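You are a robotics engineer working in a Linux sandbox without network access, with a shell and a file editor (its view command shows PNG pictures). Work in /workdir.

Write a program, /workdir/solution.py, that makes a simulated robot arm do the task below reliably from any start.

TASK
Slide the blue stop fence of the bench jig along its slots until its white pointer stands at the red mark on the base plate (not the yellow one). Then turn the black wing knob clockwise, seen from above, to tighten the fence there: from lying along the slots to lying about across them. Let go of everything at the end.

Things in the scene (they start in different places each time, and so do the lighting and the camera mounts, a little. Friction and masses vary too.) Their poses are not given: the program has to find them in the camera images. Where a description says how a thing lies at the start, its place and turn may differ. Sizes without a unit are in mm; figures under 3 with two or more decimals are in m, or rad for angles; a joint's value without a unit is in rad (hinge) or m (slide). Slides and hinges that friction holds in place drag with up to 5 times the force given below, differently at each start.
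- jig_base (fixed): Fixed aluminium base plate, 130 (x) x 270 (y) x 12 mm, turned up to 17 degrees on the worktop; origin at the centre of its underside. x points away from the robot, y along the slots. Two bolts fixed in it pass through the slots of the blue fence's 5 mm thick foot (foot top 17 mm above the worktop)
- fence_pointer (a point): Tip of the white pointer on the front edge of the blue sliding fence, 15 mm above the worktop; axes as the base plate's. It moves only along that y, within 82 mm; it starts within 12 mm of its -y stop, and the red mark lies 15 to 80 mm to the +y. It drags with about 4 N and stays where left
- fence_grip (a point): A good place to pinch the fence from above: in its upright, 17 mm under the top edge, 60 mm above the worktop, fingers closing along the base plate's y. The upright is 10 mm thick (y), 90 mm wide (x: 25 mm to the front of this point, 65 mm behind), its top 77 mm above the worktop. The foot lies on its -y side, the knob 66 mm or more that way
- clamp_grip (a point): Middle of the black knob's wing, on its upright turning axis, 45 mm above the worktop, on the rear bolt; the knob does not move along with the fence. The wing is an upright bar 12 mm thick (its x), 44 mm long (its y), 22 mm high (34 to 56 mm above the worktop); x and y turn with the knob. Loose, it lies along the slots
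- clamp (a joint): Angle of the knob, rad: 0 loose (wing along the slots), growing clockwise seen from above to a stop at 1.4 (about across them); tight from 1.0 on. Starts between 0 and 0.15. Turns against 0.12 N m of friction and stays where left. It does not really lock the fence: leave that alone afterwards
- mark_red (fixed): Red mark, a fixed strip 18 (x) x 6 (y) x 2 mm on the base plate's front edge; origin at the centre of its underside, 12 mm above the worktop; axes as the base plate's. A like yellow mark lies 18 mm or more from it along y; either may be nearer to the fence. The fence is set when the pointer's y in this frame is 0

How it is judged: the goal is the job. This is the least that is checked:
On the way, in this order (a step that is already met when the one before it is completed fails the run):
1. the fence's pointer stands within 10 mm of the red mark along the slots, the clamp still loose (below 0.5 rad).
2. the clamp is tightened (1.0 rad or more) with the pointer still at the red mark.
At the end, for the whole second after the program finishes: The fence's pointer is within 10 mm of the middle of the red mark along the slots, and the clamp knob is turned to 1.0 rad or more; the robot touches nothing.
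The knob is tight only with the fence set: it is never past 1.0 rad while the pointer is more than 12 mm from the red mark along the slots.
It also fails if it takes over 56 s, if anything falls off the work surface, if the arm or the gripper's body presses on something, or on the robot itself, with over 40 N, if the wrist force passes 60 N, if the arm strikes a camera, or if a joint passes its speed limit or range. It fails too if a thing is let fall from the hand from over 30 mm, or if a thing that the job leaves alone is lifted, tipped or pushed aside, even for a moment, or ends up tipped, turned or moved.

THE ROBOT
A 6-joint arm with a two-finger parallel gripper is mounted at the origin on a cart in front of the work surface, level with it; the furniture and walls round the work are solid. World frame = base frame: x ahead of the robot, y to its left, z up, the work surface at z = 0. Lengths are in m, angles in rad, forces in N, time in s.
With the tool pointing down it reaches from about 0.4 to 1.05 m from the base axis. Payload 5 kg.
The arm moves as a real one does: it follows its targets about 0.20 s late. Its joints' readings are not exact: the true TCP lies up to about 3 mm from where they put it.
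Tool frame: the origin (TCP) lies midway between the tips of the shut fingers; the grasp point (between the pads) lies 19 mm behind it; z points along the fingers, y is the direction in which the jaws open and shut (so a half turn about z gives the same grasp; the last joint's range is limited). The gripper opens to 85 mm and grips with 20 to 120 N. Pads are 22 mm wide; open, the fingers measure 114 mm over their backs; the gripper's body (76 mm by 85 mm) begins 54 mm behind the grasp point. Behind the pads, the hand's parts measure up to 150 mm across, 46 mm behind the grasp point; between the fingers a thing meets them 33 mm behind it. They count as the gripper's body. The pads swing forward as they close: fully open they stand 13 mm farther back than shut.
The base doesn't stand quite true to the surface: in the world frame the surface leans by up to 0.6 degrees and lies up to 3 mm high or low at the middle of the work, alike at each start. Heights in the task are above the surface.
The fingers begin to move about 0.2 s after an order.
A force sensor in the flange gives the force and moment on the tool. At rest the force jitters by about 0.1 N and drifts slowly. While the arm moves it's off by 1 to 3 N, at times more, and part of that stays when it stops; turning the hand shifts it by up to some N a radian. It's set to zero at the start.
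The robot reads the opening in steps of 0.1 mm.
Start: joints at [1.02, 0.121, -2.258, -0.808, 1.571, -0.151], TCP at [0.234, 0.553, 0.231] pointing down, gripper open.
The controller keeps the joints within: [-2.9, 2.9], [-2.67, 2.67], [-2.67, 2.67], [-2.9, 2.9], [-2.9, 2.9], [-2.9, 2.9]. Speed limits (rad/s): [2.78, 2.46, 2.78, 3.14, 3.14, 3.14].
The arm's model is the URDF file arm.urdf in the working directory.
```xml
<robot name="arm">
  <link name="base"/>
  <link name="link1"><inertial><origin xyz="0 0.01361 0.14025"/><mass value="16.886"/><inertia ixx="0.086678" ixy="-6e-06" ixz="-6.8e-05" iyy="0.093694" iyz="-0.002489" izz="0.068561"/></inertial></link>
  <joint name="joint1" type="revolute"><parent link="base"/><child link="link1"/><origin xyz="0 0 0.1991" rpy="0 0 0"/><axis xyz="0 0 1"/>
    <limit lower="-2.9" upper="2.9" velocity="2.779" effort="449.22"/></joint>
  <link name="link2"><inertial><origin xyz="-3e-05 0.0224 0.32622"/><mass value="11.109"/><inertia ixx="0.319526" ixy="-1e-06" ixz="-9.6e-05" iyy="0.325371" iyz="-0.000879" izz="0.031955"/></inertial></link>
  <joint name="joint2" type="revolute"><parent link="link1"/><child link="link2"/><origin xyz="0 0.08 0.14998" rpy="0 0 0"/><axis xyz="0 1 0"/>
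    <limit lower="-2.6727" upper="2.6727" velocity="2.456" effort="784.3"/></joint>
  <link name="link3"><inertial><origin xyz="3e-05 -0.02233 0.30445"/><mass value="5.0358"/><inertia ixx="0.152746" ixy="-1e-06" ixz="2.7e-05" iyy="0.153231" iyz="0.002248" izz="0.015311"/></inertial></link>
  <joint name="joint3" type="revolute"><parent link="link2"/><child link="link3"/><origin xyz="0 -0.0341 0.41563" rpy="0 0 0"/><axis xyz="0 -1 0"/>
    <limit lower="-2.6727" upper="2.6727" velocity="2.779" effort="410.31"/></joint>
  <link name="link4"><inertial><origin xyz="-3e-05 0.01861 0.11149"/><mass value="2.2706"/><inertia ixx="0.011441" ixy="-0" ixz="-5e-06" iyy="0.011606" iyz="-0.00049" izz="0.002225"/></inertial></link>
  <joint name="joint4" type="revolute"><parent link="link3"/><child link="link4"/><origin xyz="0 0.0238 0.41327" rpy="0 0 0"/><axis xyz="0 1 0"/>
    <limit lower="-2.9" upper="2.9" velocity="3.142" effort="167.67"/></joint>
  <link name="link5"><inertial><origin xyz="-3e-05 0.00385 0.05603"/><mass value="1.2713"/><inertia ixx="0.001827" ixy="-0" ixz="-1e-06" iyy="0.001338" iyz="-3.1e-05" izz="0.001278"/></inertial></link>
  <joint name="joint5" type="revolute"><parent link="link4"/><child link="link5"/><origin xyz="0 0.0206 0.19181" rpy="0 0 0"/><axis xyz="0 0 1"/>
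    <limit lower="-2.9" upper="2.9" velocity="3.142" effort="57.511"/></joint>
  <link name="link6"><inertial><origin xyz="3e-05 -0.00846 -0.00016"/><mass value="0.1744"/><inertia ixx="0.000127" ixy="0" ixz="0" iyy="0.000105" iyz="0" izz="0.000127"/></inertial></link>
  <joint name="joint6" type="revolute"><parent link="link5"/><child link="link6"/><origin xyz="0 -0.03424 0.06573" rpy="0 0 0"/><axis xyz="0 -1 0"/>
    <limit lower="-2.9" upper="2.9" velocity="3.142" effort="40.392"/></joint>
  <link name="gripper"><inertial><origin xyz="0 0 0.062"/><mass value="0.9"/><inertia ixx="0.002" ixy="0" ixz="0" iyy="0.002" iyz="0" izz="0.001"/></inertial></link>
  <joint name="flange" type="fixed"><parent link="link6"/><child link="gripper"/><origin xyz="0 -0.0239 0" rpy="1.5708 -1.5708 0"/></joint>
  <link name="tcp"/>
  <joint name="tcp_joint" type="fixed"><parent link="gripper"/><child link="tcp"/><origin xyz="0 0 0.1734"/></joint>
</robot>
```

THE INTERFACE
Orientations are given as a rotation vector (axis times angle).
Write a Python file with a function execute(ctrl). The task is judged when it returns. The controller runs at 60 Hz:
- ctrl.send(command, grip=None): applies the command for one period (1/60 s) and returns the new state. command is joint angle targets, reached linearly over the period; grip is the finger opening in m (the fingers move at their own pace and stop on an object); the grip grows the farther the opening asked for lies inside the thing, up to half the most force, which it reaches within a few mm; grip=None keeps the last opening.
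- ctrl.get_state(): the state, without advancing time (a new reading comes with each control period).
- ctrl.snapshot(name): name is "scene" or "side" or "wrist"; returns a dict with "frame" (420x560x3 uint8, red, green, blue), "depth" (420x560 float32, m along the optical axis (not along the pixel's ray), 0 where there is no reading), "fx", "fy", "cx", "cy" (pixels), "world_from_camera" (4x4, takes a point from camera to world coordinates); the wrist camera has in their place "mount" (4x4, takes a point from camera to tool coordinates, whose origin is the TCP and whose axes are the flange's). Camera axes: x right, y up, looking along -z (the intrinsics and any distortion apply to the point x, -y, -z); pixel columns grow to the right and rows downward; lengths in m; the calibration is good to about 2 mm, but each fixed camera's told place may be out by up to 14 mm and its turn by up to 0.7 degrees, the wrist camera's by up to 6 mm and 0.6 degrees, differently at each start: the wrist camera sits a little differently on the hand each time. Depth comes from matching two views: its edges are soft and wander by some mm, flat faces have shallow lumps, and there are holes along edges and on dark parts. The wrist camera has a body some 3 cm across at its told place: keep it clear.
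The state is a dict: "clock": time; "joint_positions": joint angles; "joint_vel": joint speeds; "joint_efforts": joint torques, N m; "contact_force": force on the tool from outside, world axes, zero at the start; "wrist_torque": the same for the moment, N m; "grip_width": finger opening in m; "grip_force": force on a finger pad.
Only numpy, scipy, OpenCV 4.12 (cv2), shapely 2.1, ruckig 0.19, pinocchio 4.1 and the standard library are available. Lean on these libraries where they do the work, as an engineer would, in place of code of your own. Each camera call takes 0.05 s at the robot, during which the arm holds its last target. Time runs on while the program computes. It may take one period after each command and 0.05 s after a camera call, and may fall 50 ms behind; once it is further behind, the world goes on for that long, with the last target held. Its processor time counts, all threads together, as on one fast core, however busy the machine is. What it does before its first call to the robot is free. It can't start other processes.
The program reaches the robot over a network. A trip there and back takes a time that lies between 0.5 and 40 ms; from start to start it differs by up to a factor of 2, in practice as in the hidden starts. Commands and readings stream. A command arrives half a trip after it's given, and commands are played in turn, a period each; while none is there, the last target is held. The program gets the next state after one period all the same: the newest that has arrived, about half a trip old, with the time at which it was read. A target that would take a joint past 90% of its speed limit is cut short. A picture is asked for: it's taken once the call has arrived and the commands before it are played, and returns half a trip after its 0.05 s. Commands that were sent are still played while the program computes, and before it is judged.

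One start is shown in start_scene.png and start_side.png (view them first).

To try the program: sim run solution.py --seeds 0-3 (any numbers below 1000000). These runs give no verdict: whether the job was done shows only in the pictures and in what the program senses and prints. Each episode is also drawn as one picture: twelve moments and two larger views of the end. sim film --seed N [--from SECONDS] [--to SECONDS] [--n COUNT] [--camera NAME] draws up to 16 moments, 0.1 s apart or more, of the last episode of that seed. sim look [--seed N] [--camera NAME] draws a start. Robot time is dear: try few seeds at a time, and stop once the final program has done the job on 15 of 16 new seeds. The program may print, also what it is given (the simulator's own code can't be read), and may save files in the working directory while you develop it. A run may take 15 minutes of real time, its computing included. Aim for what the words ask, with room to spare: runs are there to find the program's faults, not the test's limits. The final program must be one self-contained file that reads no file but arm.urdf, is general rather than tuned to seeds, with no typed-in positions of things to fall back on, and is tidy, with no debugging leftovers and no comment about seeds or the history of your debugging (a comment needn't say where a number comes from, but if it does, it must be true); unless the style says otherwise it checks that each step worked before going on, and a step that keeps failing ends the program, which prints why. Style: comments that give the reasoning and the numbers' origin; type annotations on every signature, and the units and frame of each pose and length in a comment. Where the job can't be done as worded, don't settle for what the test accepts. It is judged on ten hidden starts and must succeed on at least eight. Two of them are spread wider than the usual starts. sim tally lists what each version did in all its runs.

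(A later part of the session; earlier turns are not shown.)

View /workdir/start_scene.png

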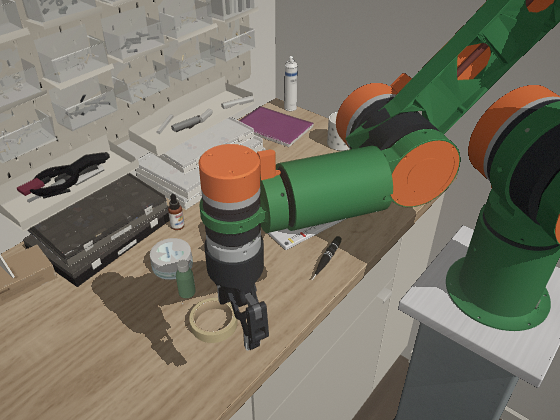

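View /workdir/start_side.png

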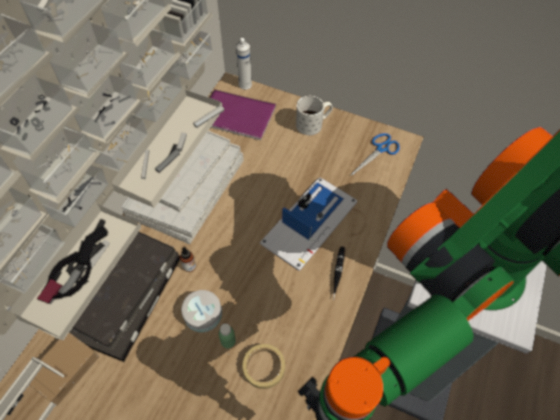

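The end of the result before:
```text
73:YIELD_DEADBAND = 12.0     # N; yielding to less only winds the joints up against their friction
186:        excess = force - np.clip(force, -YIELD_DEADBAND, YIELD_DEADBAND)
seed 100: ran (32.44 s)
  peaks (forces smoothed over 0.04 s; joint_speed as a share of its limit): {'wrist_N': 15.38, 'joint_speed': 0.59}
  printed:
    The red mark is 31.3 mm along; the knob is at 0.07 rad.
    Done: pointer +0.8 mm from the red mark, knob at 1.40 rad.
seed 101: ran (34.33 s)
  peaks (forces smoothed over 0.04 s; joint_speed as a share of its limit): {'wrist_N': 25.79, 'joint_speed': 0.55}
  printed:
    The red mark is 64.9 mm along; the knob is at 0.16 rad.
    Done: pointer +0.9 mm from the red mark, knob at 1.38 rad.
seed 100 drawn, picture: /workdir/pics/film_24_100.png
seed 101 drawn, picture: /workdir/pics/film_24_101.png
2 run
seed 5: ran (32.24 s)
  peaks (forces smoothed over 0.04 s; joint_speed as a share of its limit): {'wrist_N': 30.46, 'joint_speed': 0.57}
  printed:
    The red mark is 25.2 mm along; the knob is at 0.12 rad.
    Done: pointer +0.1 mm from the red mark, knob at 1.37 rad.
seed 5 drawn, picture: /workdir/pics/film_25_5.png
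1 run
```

```bash
cd /workdir; for r in 200-203 204-207; do sim run solution.py --seeds $r | grep -v -e drawn -e printed; done
```

```text
seed 200: ran (32.41 s, 0.06 s of it while the program computed)
  peaks (forces smoothed over 0.04 s; joint_speed as a share of its limit): {'wrist_N': 22.94, 'joint_speed': 0.57}
    The red mark is 28.0 mm along; the knob is at 0.07 rad.
    Done: pointer +0.1 mm from the red mark, knob at 1.38 rad.
seed 201: ran (32.95 s)
  peaks (forces smoothed over 0.04 s; joint_speed as a share of its limit): {'wrist_N': 22.64, 'joint_speed': 0.57}
    The red mark is 38.4 mm along; the knob is at 0.12 rad.
    Done: pointer +0.5 mm from the red mark, knob at 1.37 rad.
seed 202: ran (34.37 s)
  peaks (forces smoothed over 0.04 s; joint_speed as a share of its limit): {'wrist_N': 28.2, 'joint_speed': 0.57}
    The red mark is 68.6 mm along; the knob is at 0.07 rad.
    Done: pointer +1.2 mm from the red mark, knob at 1.44 rad.
seed 203: ran (32.55 s)
  peaks (forces smoothed over 0.04 s; joint_speed as a share of its limit): {'wrist_N': 11.96, 'joint_speed': 0.57}
    The red mark is 32.6 mm along; the knob is at 0.05 rad.
    Done: pointer -0.4 mm from the red mark, knob at 1.38 rad.
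4 run
seed 204: ran (32.87 s, 0.19 s of it while the program computed)
  peaks (forces smoothed over 0.04 s; joint_speed as a share of its limit): {'wrist_N': 28.45, 'joint_speed': 0.57}
    The red mark is 31.9 mm along; the knob is at 0.01 rad.
    Done: pointer +0.2 mm from the red mark, knob at 1.41 rad.
seed 205: ran (32.15 s, 0.42 s of it while the program computed)
  peaks (forces smoothed over 0.04 s; joint_speed as a share of its limit): {'wrist_N': 17.8, 'joint_speed': 0.58}
    The red mark is 23.2 mm along; the knob is at 0.14 rad.
    Done: pointer +0.3 mm from the red mark, knob at 1.39 rad.
seed 206: ran (34.15 s, 0.3 s of it while the program computed)
  peaks (forces smoothed over 0.04 s; joint_speed as a share of its limit): {'wrist_N': 27.94, 'joint_speed': 0.56}
    The red mark is 71.1 mm along; the knob is at 0.15 rad.
    Done: pointer +0.6 mm from the red mark, knob at 1.40 rad.
seed 207: ran (33.82 s)
  peaks (forces smoothed over 0.04 s; joint_speed as a share of its limit): {'wrist_N': 24.36, 'joint_speed': 0.56}
    The red mark is 67.0 mm along; the knob is at -0.00 rad.
    Done: pointer +0.7 mm from the red mark, knob at 1.39 rad.
4 run
```

```bash
cd /workdir; for r in 208-211 212-215; do sim run solution.py --seeds $r | grep -v -e drawn -e printed; done; python -c "
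import cv2,glob,numpy as np
F=sorted(glob.glob('pics/film_*_2[01][0-9].png'),key=lambda f:f[-7:]);print(len(F));I=[cv2.imread(f)[750:1000,150:600] for f in F]
cv2.imwrite('m.png',np.vstack([np.hstack(I[k:k+4]) for k in (0,4,8,12)]))
I=[cv2.imread(f)[775:1100,750:1150] for f in F]
cv2.imwrite('m2.png',np.vstack([np.hstack(I[k:k+4]) for k in (0,4,8,12)]))"; sim tally
```

View /workdir/m.png

View /workdir/m2.png

```bash
cd /workdir; sed -n '1,85p;355,520p' solution.py
```

```text
seed 208: ran (33.74 s, 0.45 s of it while the program computed)
  peaks (forces smoothed over 0.04 s; joint_speed as a share of its limit): {'wrist_N': 17.03, 'joint_speed': 0.56}
    The red mark is 60.8 mm along; the knob is at 0.14 rad.
    Done: pointer +0.4 mm from the red mark, knob at 1.37 rad.
seed 209: ran (33.9 s, 1.1 s of it while the program computed)
  peaks (forces smoothed over 0.04 s; joint_speed as a share of its limit): {'wrist_N': 15.97, 'joint_speed': 0.58}
    The red mark is 62.0 mm along; the knob is at 0.13 rad.
    Done: pointer +0.6 mm from the red mark, knob at 1.40 rad.
seed 210: ran (33.92 s, 0.14 s of it while the program computed)
  peaks (forces smoothed over 0.04 s; joint_speed as a share of its limit): {'wrist_N': 23.81, 'joint_speed': 0.57}
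    The red mark is 59.2 mm along; the knob is at 0.11 rad.
    Done: pointer +0.2 mm from the red mark, knob at 1.39 rad.
seed 211: ran (33.43 s, 0.57 s of it while the program computed)
  peaks (forces smoothed over 0.04 s; joint_speed as a share of its limit): {'wrist_N': 18.71, 'joint_speed': 0.57}
    The red mark is 35.8 mm along; the knob is at 0.05 rad.
    Done: pointer +0.6 mm from the red mark, knob at 1.37 rad.
4 run
seed 212: ran (34.08 s)
  peaks (forces smoothed over 0.04 s; joint_speed as a share of its limit): {'wrist_N': 39.69, 'joint_speed': 0.56}
    The red mark is 64.3 mm along; the knob is at 0.04 rad.
    Done: pointer +1.1 mm from the red mark, knob at 1.41 rad.
seed 213: ran (33.14 s)
  peaks (forces smoothed over 0.04 s; joint_speed as a share of its limit): {'wrist_N': 26.81, 'joint_speed': 0.56}
    The red mark is 37.5 mm along; the knob is at 0.05 rad.
    Done: pointer -0.2 mm from the red mark, knob at 1.38 rad.
seed 214: ran (34.28 s, 0.24 s of it while the program computed)
  peaks (forces smoothed over 0.04 s; joint_speed as a share of its limit): {'wrist_N': 26.76, 'joint_speed': 0.56}
    The red mark is 62.6 mm along; the knob is at 0.09 rad.
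    Done: pointer +0.6 mm from the red mark, knob at 1.39 rad.
seed 215: ran (1.84 s)
  peaks (forces smoothed over 0.04 s; joint_speed as a share of its limit): {'wrist_N': 0.05, 'joint_speed': 0.0}
    finding the jig, try 1: neither fixed camera shows the blue fence
    finding the jig, try 2: neither fixed camera shows the blue fence
    finding the jig, try 3: neither fixed camera shows the blue fence
    Stopped: finding the jig failed 3 times
4 run
15
version 1, dev/dump.py: 1 runs, on seeds 1; peak wrist force 0 N, highest fall 0 mm, largest shift of a thing to be left alone 0 mm
version 2, dev/views.py: 2 runs, on seeds 1-2; peak wrist force 2 N, highest fall 0 mm, largest shift of a thing to be left alone 0 mm
version 3, dev/wrap.py: 11 runs, on seeds 2-6,100,107; peak wrist force 36 N, highest fall 0 mm, largest shift of a thing to be left alone 0 mm
version 4, solution.py: 8 runs, on seeds 100-107; peak wrist force 36 N, highest fall 0 mm, largest shift of a thing to be left alone 0 mm
version 5, solution.py as it stands: 19 runs, on seeds 5,100-101,200-215; peak wrist force 40 N, highest fall 0 mm, largest shift of a thing to be left alone 0 mm
Traceback (most recent call last):
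  File "<string>", line 4, in <module>
    cv2.imwrite('m.png',np.vstack([np.hstack(I[k:k+4]) for k in (0,4,8,12)]))
                        ~~~~~~~~~^^^^^^^^^^^^^^^^^^^^^^^^^^^^^^^^^^^^^^^^^^^
ValueError: all the input array dimensions except for the concatenation axis must match exactly, but along dimension 1, the array at index 0 has size 1800 and the array at index 3 has size 1350
```

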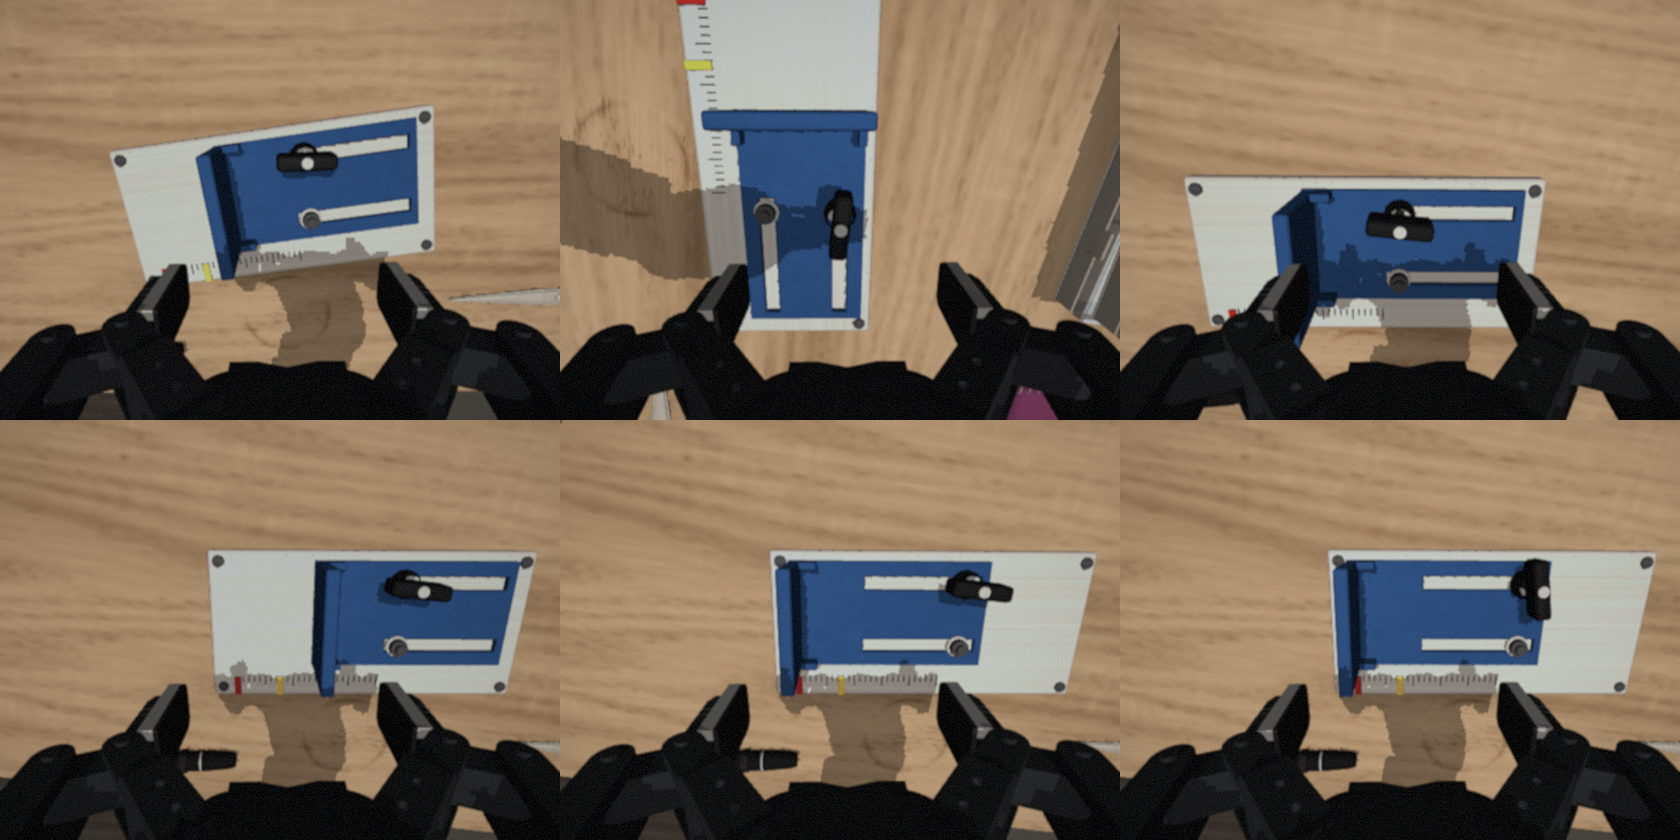

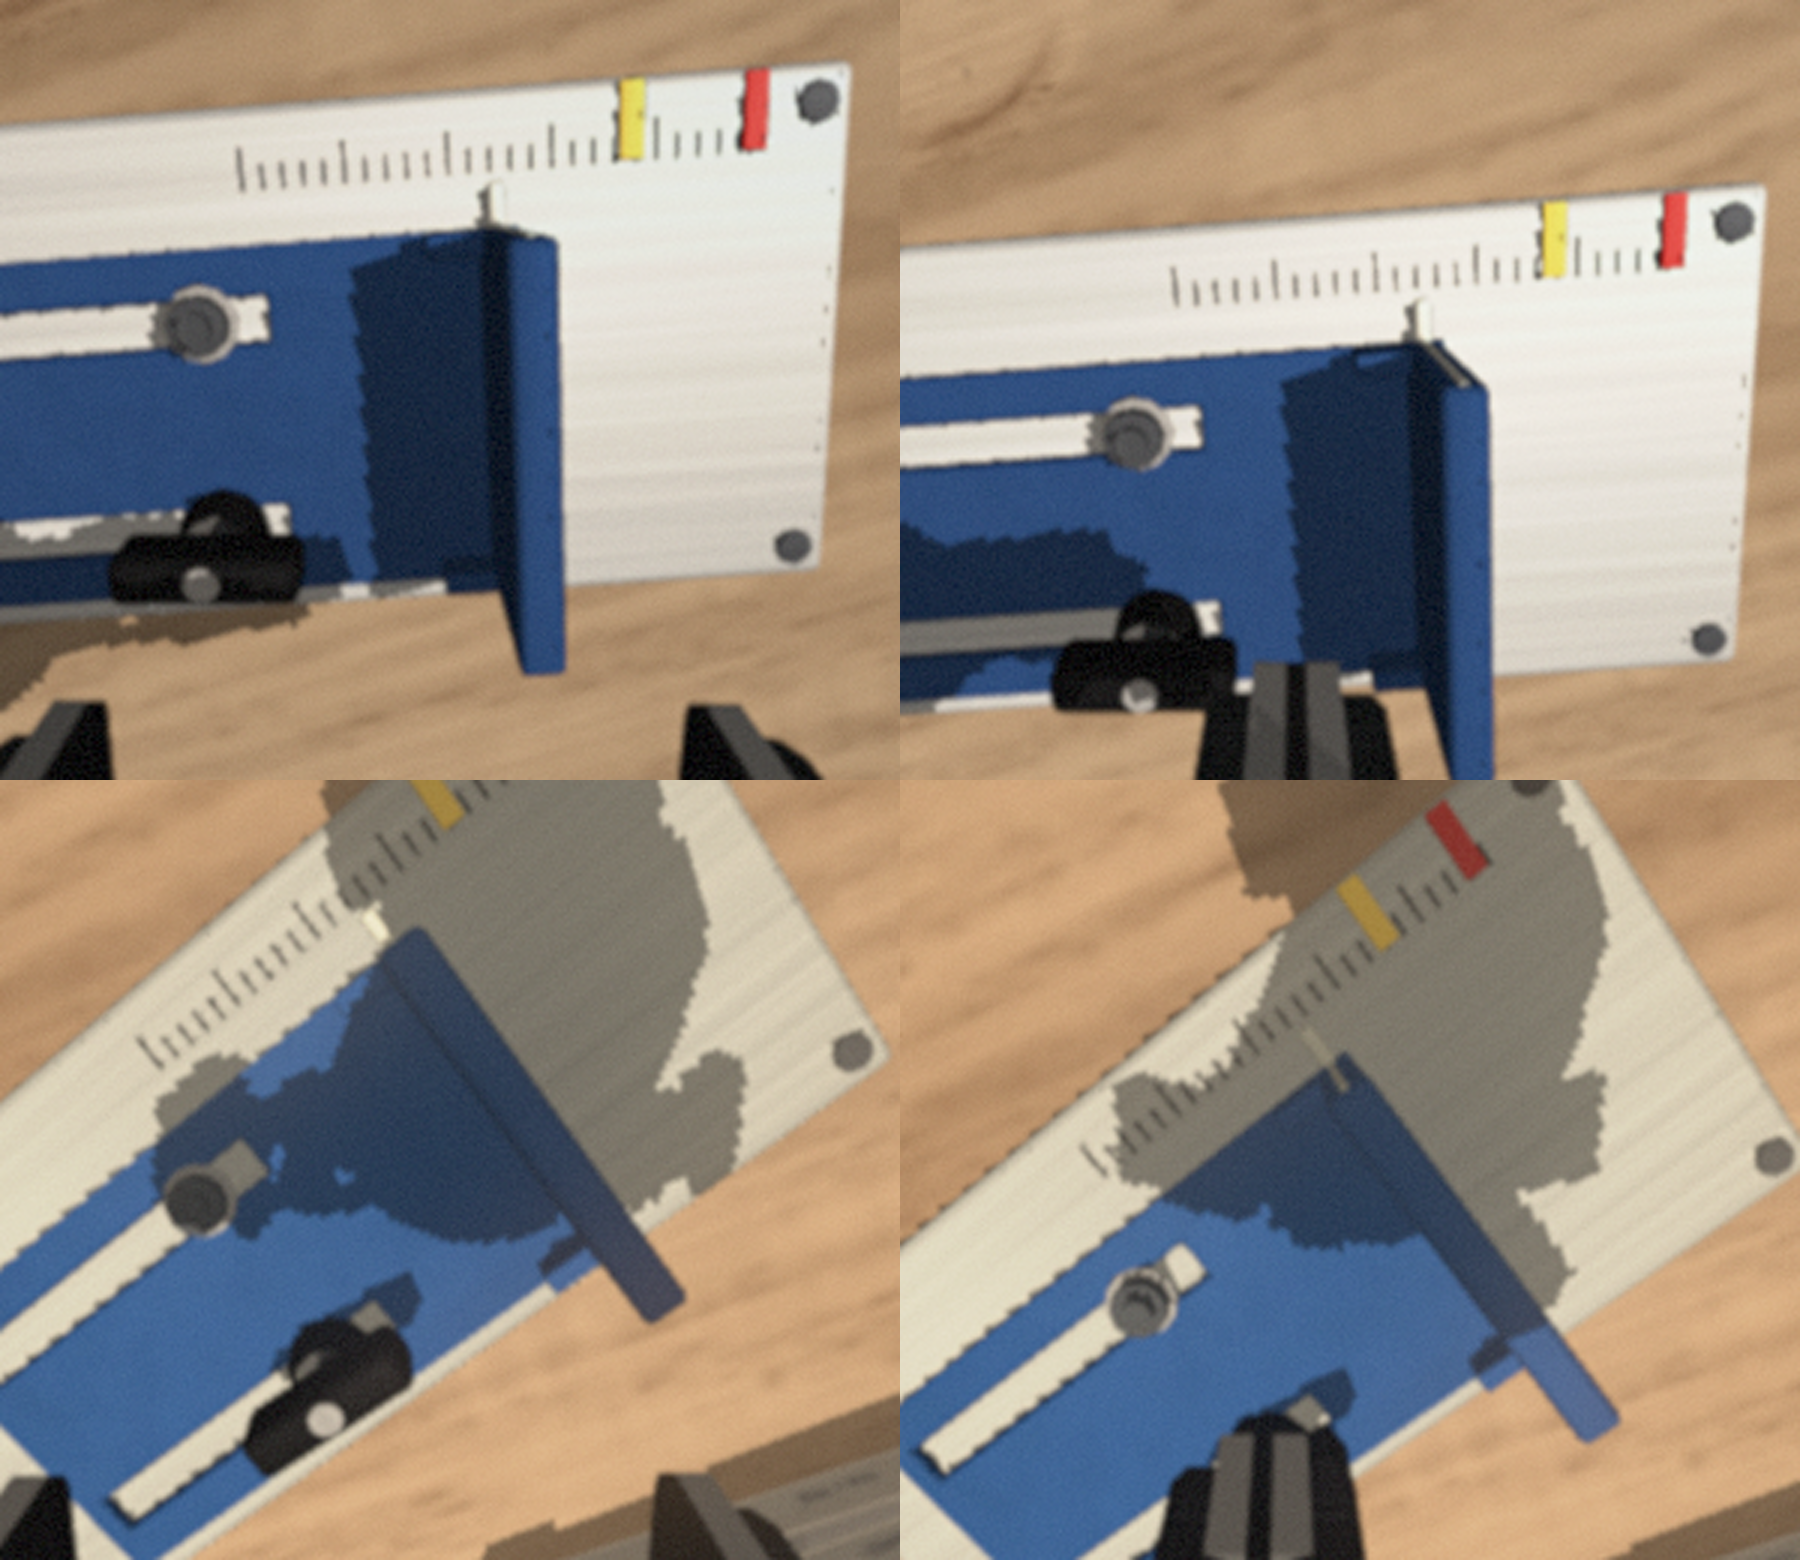

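```text
"""Slide the jig's fence to the red mark, then tighten the wing knob.

1. A fixed camera finds the blue fence roughly; the wrist camera surveys the jig.
2. The knob is seen with the hand at two turns, which gives both its axis and
   the error in the wrist camera's mount.
3. The fence is slid between the fingers and checked in a picture. Only then is
   the knob pinched, turned to its stop and checked in the same way.

Units are m, rad, N and s. Points are in the world (robot base) frame unless a
comment says otherwise; a "height" is measured from the worktop. The tool always
points down, so a pose is [x, y, z, yaw] of the TCP in the world frame, yaw being
the heading of the tool's x axis, anticlockwise seen from above. The jaws close
at right angles to that heading.
"""
from __future__ import annotations

from dataclasses import dataclass
from typing import Any, Callable, Iterator, TypeVar

import cv2
import numpy as np
import pinocchio as pin
import ruckig

Array = np.ndarray
T = TypeVar("T")

# The jig, from the task's description (m, rad).
UPRIGHT_TOP = 0.077       # height
UPRIGHT_WIDTH = 0.090     # along the jig's x
UPRIGHT_THICK = 0.010     # along the jig's y
FENCE_GRIP_HEIGHT = 0.060
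FENCE_GRIP_X = -0.020     # jig x from the upright's middle: 25 mm behind its front end
MARK_TOP = 0.014          # height
WING_BOTTOM = 0.034       # height
WING_TOP = 0.056          # height
WING_THICK = 0.012
WING_LENGTH = 0.044
KNOB_STOP = 1.4           # clockwise from along the slots
# The jig, as measured in wrist pictures (m). The pointer lies in the upright's mid-plane.
CAP_RADIUS = 0.0045       # pale cap on the knob's axis
MARK_X = -0.068           # jig x of the marks' middle from the upright's middle

# The robot.
PERIOD = 1 / 60           # s
GRASP_DEPTH = 0.019       # m from the TCP back to the grasp point
JOINT_LIMITS = np.array([2.9, 2.67, 2.67, 2.9, 2.9, 2.9])  # rad, either way
MIN_RADIUS = 0.48         # m from the base axis; by the URDF the elbow folds to its limit at 0.46

# Heights of the TCP (m).
LOOK_HEIGHT = 0.14        # the jig fits in the wrist picture
HOVER_HEIGHT = 0.105      # fingertips pass 28 mm over the upright
FENCE_TCP_HEIGHT = FENCE_GRIP_HEIGHT - GRASP_DEPTH
KNOB_TCP_HEIGHT = WING_BOTTOM + 0.007  # tips stay above the hub, which is wider than the wing

# Finger openings (m).
WIDE = 0.085              # keeps the fingers out of the pictures
APPROACH = 0.032          # 10 mm clear of each face, and clear of the knob beside the fence
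SQUEEZE = 0.006           # asked inside the part, enough for the full 60 N
PLAY = 0.0015             # over the part's thickness, when it is held loosely
SLACK = 0.005             # from this much over the part's thickness the fingers move slowly
SLOW_FINGERS = 0.012      # m/s; the pads swing along the part as they close, and would jolt it

# Motion limits: (m/s, rad/s) of the pose.
FREE = (0.30, 1.6)
DESCEND = (0.06, 1.0)
WORK = (0.035, 0.6)

# Forces. The sensor is tared before each contact, yet drifts some N in a move.
TOUCH_FORCE = 12.0        # N: something is in the way of a descent
JAM_FORCE = 38.0          # N: above the fence's worst drag (20), below the wrist's limit (60)
STOP_TORQUE = 1.1         # N m: above the knob's worst friction (0.6) plus sensor drift
YIELD_DEADBAND = 12.0     # N; yielding to less only winds the joints up against their friction
YIELD_RATE = 6e-5         # m/s per N; the arm is stiff and 0.2 s late, so faster overshoots
ANY_WAY = np.eye(3)       # yield along all three world axes

# What counts as done: well inside the task's 10 mm and 1.0 rad.
FENCE_TOLERANCE = 0.003   # m
KNOB_TIGHT = 1.25         # rad
ATTEMPTS = 3


class StepFailed(Exception):
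    """A step did not work; the message says why."""

        """World xy (m) of the knob's axis. The black wing has holes in depth, so its middle
        is refined by matching the pale cap in the colour picture, redrawn as seen from above."""
        centre, angle = self.wing(fence)
        axes = rotation(fence.yaw - angle)
        cell, search = 0.00025, 32  # m per pixel of the redrawn picture; +-8 mm in such pixels
        half_x, half_y = int(WING_THICK / 2 / cell) - 2, int(WING_LENGTH / 3 / cell)
        cells = np.mgrid[-half_x - search:half_x + search + 1, -half_y - search:half_y + search + 1]
        offset = np.moveaxis(cells, 0, -1) * cell  # in the wing's axes
        xy = centre + offset @ axes.T
        seen = (np.dstack([xy, self.surface(xy) + WING_TOP]) - self.camera[:3, 3]) @ self.camera[:3, :3]
        col = self.shot["cx"] - self.shot["fx"] * seen[..., 0] / seen[..., 2]
        row = self.shot["cy"] + self.shot["fy"] * seen[..., 1] / seen[..., 2]
        # On a log scale a shadow across the cap matters less.
        grey = np.log(cv2.cvtColor(self.shot["frame"], cv2.COLOR_RGB2GRAY).astype(np.float32) + 10)
        patch = cv2.remap(grey, col.astype(np.float32), row.astype(np.float32), cv2.INTER_LINEAR)
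        inner = offset[search:-search, search:-search]
        cap = (np.linalg.norm(inner, axis=2) < CAP_RADIUS).astype(np.float32)
        _, score, _, (j, i) = cv2.minMaxLoc(cv2.matchTemplate(patch, cap, cv2.TM_CCOEFF_NORMED))
        if score < 0.5:
            raise StepFailed("the cap on the knob's axis is not seen clearly")
        return xy[i + half_x, j + half_y]


def attempt(name: str, step: Callable[[int], T]) -> T:
    """Run a step, which is given the number of earlier tries, until it works."""
    for tries in range(ATTEMPTS):
        try:
            return step(tries)
        except StepFailed as failure:
            print(f"{name}, try {tries + 1}: {failure}")
    raise StepFailed(f"{name} failed {ATTEMPTS} times")


class Job:
    """The steps of the job and what has been measured of the jig."""

    fence: Upright     # as last seen
    knob: Array        # world xy of the knob's axis, m
    angle: float       # the knob's angle as last seen, rad
    mark: Array        # world xy of the red mark, m
    gauge_pose: Array  # pose from which the fence is compared with the mark

    def __init__(self, ctrl: Any) -> None:
        self.arm = Arm(ctrl)
        self.bias = np.zeros(2)  # wrist camera's sideways error, see View
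        self.floor = 0.0         # world z of the worktop under the jig, m

    def run(self) -> None:
        """Do the whole job. The knob is touched only once the fence has been seen at the mark."""
        rough = attempt("finding the jig", lambda _: find_fence_roughly(self.arm.ctrl))
        attempt("surveying the jig", lambda tries: self.survey(rough, tries))
        attempt("locating the knob", self.locate_knob)
        attempt("locating the red mark", self.locate_mark)
        attempt("setting the fence", self.set_fence)
        attempt("tightening the knob", self.tighten)
        if abs(self.gap()) > 2 * FENCE_TOLERANCE:
            raise StepFailed(f"the fence has shifted {1000 * self.gap():.1f} mm from the mark")
        print(f"Done: pointer {1000 * self.gap():+.1f} mm from the red mark, knob at {self.angle:.2f} rad.")

    def above(self, xy: Array, height: float, yaw: float) -> Array:
        """Pose with the TCP at a height (m) over world xy (m)."""
        return np.r_[xy, self.floor + height, yaw]

    def look_pose(self, xy: Array, yaw: float, tries: int) -> Array:
        """Pose for a look at the jig: within reach, and higher at each try for a wider view."""
        xy = xy * max(1.0, MIN_RADIUS / np.linalg.norm(xy))
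        return self.above(xy, LOOK_HEIGHT + 0.03 * tries, yaw)

    def look_from(self, pose: Array) -> View:
        """Go to a pose with the fingers wide and take a wrist picture."""
        self.arm.opening = WIDE
        self.arm.move(pose)
        return View(self.arm, self.bias)

    def gap(self) -> float:
        """Distance (m) along the slots from the pointer to the red mark."""
        return float(self.fence.local(self.mark)[1])

    def survey(self, rough: Array, tries: int) -> None:
        """Find the upright, the knob and the worktop from over the fence's rough world xy (m)."""
        # The camera sits ahead of the hand, so the hand stops 20 mm short.
        self.arm.swing(self.look_pose(rough - [0.02, 0.0], 0.0, tries))
        view = View(self.arm, self.bias)
        self.fence = view.upright()
        self.knob, self.angle = view.wing(self.fence)
        # The worktop is within 3 mm of z = 0 and the camera's place within 6 mm: weighting the
        # two by their inverse variances leaves the camera one part in five.
        self.floor = float(view.surface(self.knob)) / 5

    def locate_knob(self, tries: int) -> None:
        """See the knob's axis with the hand at two turns. The camera's error turns with the
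        hand and the knob does not, so seen = axis + rotation(yaw) bias can be solved for both."""
        yaws = (self.fence.yaw + np.pi / 2, self.fence.yaw)
        seen = [self.look_from(self.above(self.knob, HOVER_HEIGHT + 0.015 * tries, yaw))
                .knob_axis(self.fence) for yaw in yaws]
        design = np.block([[np.eye(2), rotation(yaw)] for yaw in yaws])
        axis, bias = np.split(np.linalg.solve(design, np.concatenate(seen)), 2)
        if np.linalg.norm(bias) > 0.014:  # 6 mm and 0.6 degrees at this range make about 8 mm
            raise StepFailed("the two views of the knob disagree")
        self.knob, self.bias = axis, bias

    def locate_mark(self, tries: int) -> None:
        """Measure the fence and the red mark in one picture, so the camera's errors cancel."""
        # From over the middle of the fence's travel the upright cannot hide a mark on its +y side.
        self.gauge_pose = self.look_pose(self.fence.world(-0.035, 0.035), self.fence.yaw, tries)
        view = self.look_from(self.gauge_pose)
        self.fence = view.upright()
        self.mark = view.red_mark(self.fence)
        print(f"The red mark is {1000 * self.gap():.1f} mm along; the knob is at {self.angle:.2f} rad.")

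    def inspect(self) -> None:
        """Measure the fence and the knob's angle from where the mark was measured. The mark's
        place is kept from then, since a set fence may hide it."""
        view = self.look_from(self.gauge_pose)
        self.fence = view.upright()
        _, self.angle = view.wing(self.fence)

    def straddle(self, xy: Array, height: float, yaw: float, thickness: float) -> None:
        """Lower the TCP to a height (m) at world xy (m), either side of a part of that
        thickness (m), and close the fingers loosely on it."""
        arm = self.arm
        arm.opening = APPROACH
        arm.move(self.above(xy, HOVER_HEIGHT, yaw))
        arm.settle()
        arm.tare()
        if not arm.move(self.above(xy, height, yaw), DESCEND,
                        until=lambda: arm.load()[2] > TOUCH_FORCE):
            raise StepFailed("the fingers met something on the way down")
        arm.settle(0.0005)
        arm.tare()
        arm.opening = thickness + SLACK
        arm.ramp_fingers(thickness + PLAY)

    def squeeze(self, thickness: float) -> None:
        """Grip the straddled part of that thickness (m) firmly, and check that it is there."""
        arm = self.arm
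        arm.ramp_fingers(thickness - SQUEEZE)
        arm.fingers(thickness - SQUEEZE)
        width, force = arm.state["grip_width"], arm.state["grip_force"]
        # A clean grip reads about 60 N; fingertips wedged on the knob's hub read about 200 N.
        if abs(width - thickness) > 0.003 or not 20.0 < force < 120.0:
            raise StepFailed(f"bad grip: {1000 * width:.1f} mm wide with {force:.0f} N")

    def release(self) -> None:
        """Let go and rise clear of the jig."""
        arm = self.arm
        if arm.opening < APPROACH:
            arm.ramp_fingers(arm.opening + SQUEEZE + SLACK)
            arm.fingers(APPROACH)
        if arm.pose[2] < self.floor + HOVER_HEIGHT:
            arm.move(self.above(arm.pose[:2], HOVER_HEIGHT, arm.pose[3]))
            arm.settle(0.005)  # the lagging arm would otherwise cut the corner into the next move

    def jammed(self) -> bool:
        """Whether the force on the tool is more than the job can explain."""
        return bool(np.linalg.norm(self.arm.load()[:3]) > JAM_FORCE)

    def fence_grip(self) -> Array:
        """World xy (m) at which to hold the upright: the recommended place, or up to 40 mm
        farther back if the slide would otherwise bring the hand too near the base."""
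        for x in FENCE_GRIP_X + np.linspace(0.0, 0.04, 9):
            if all(np.linalg.norm(self.fence.world(x, y)) > MIN_RADIUS for y in (0.0, self.gap())):
                break
        return self.fence.world(x, 0.0)

    def slide_fence(self) -> None:
```

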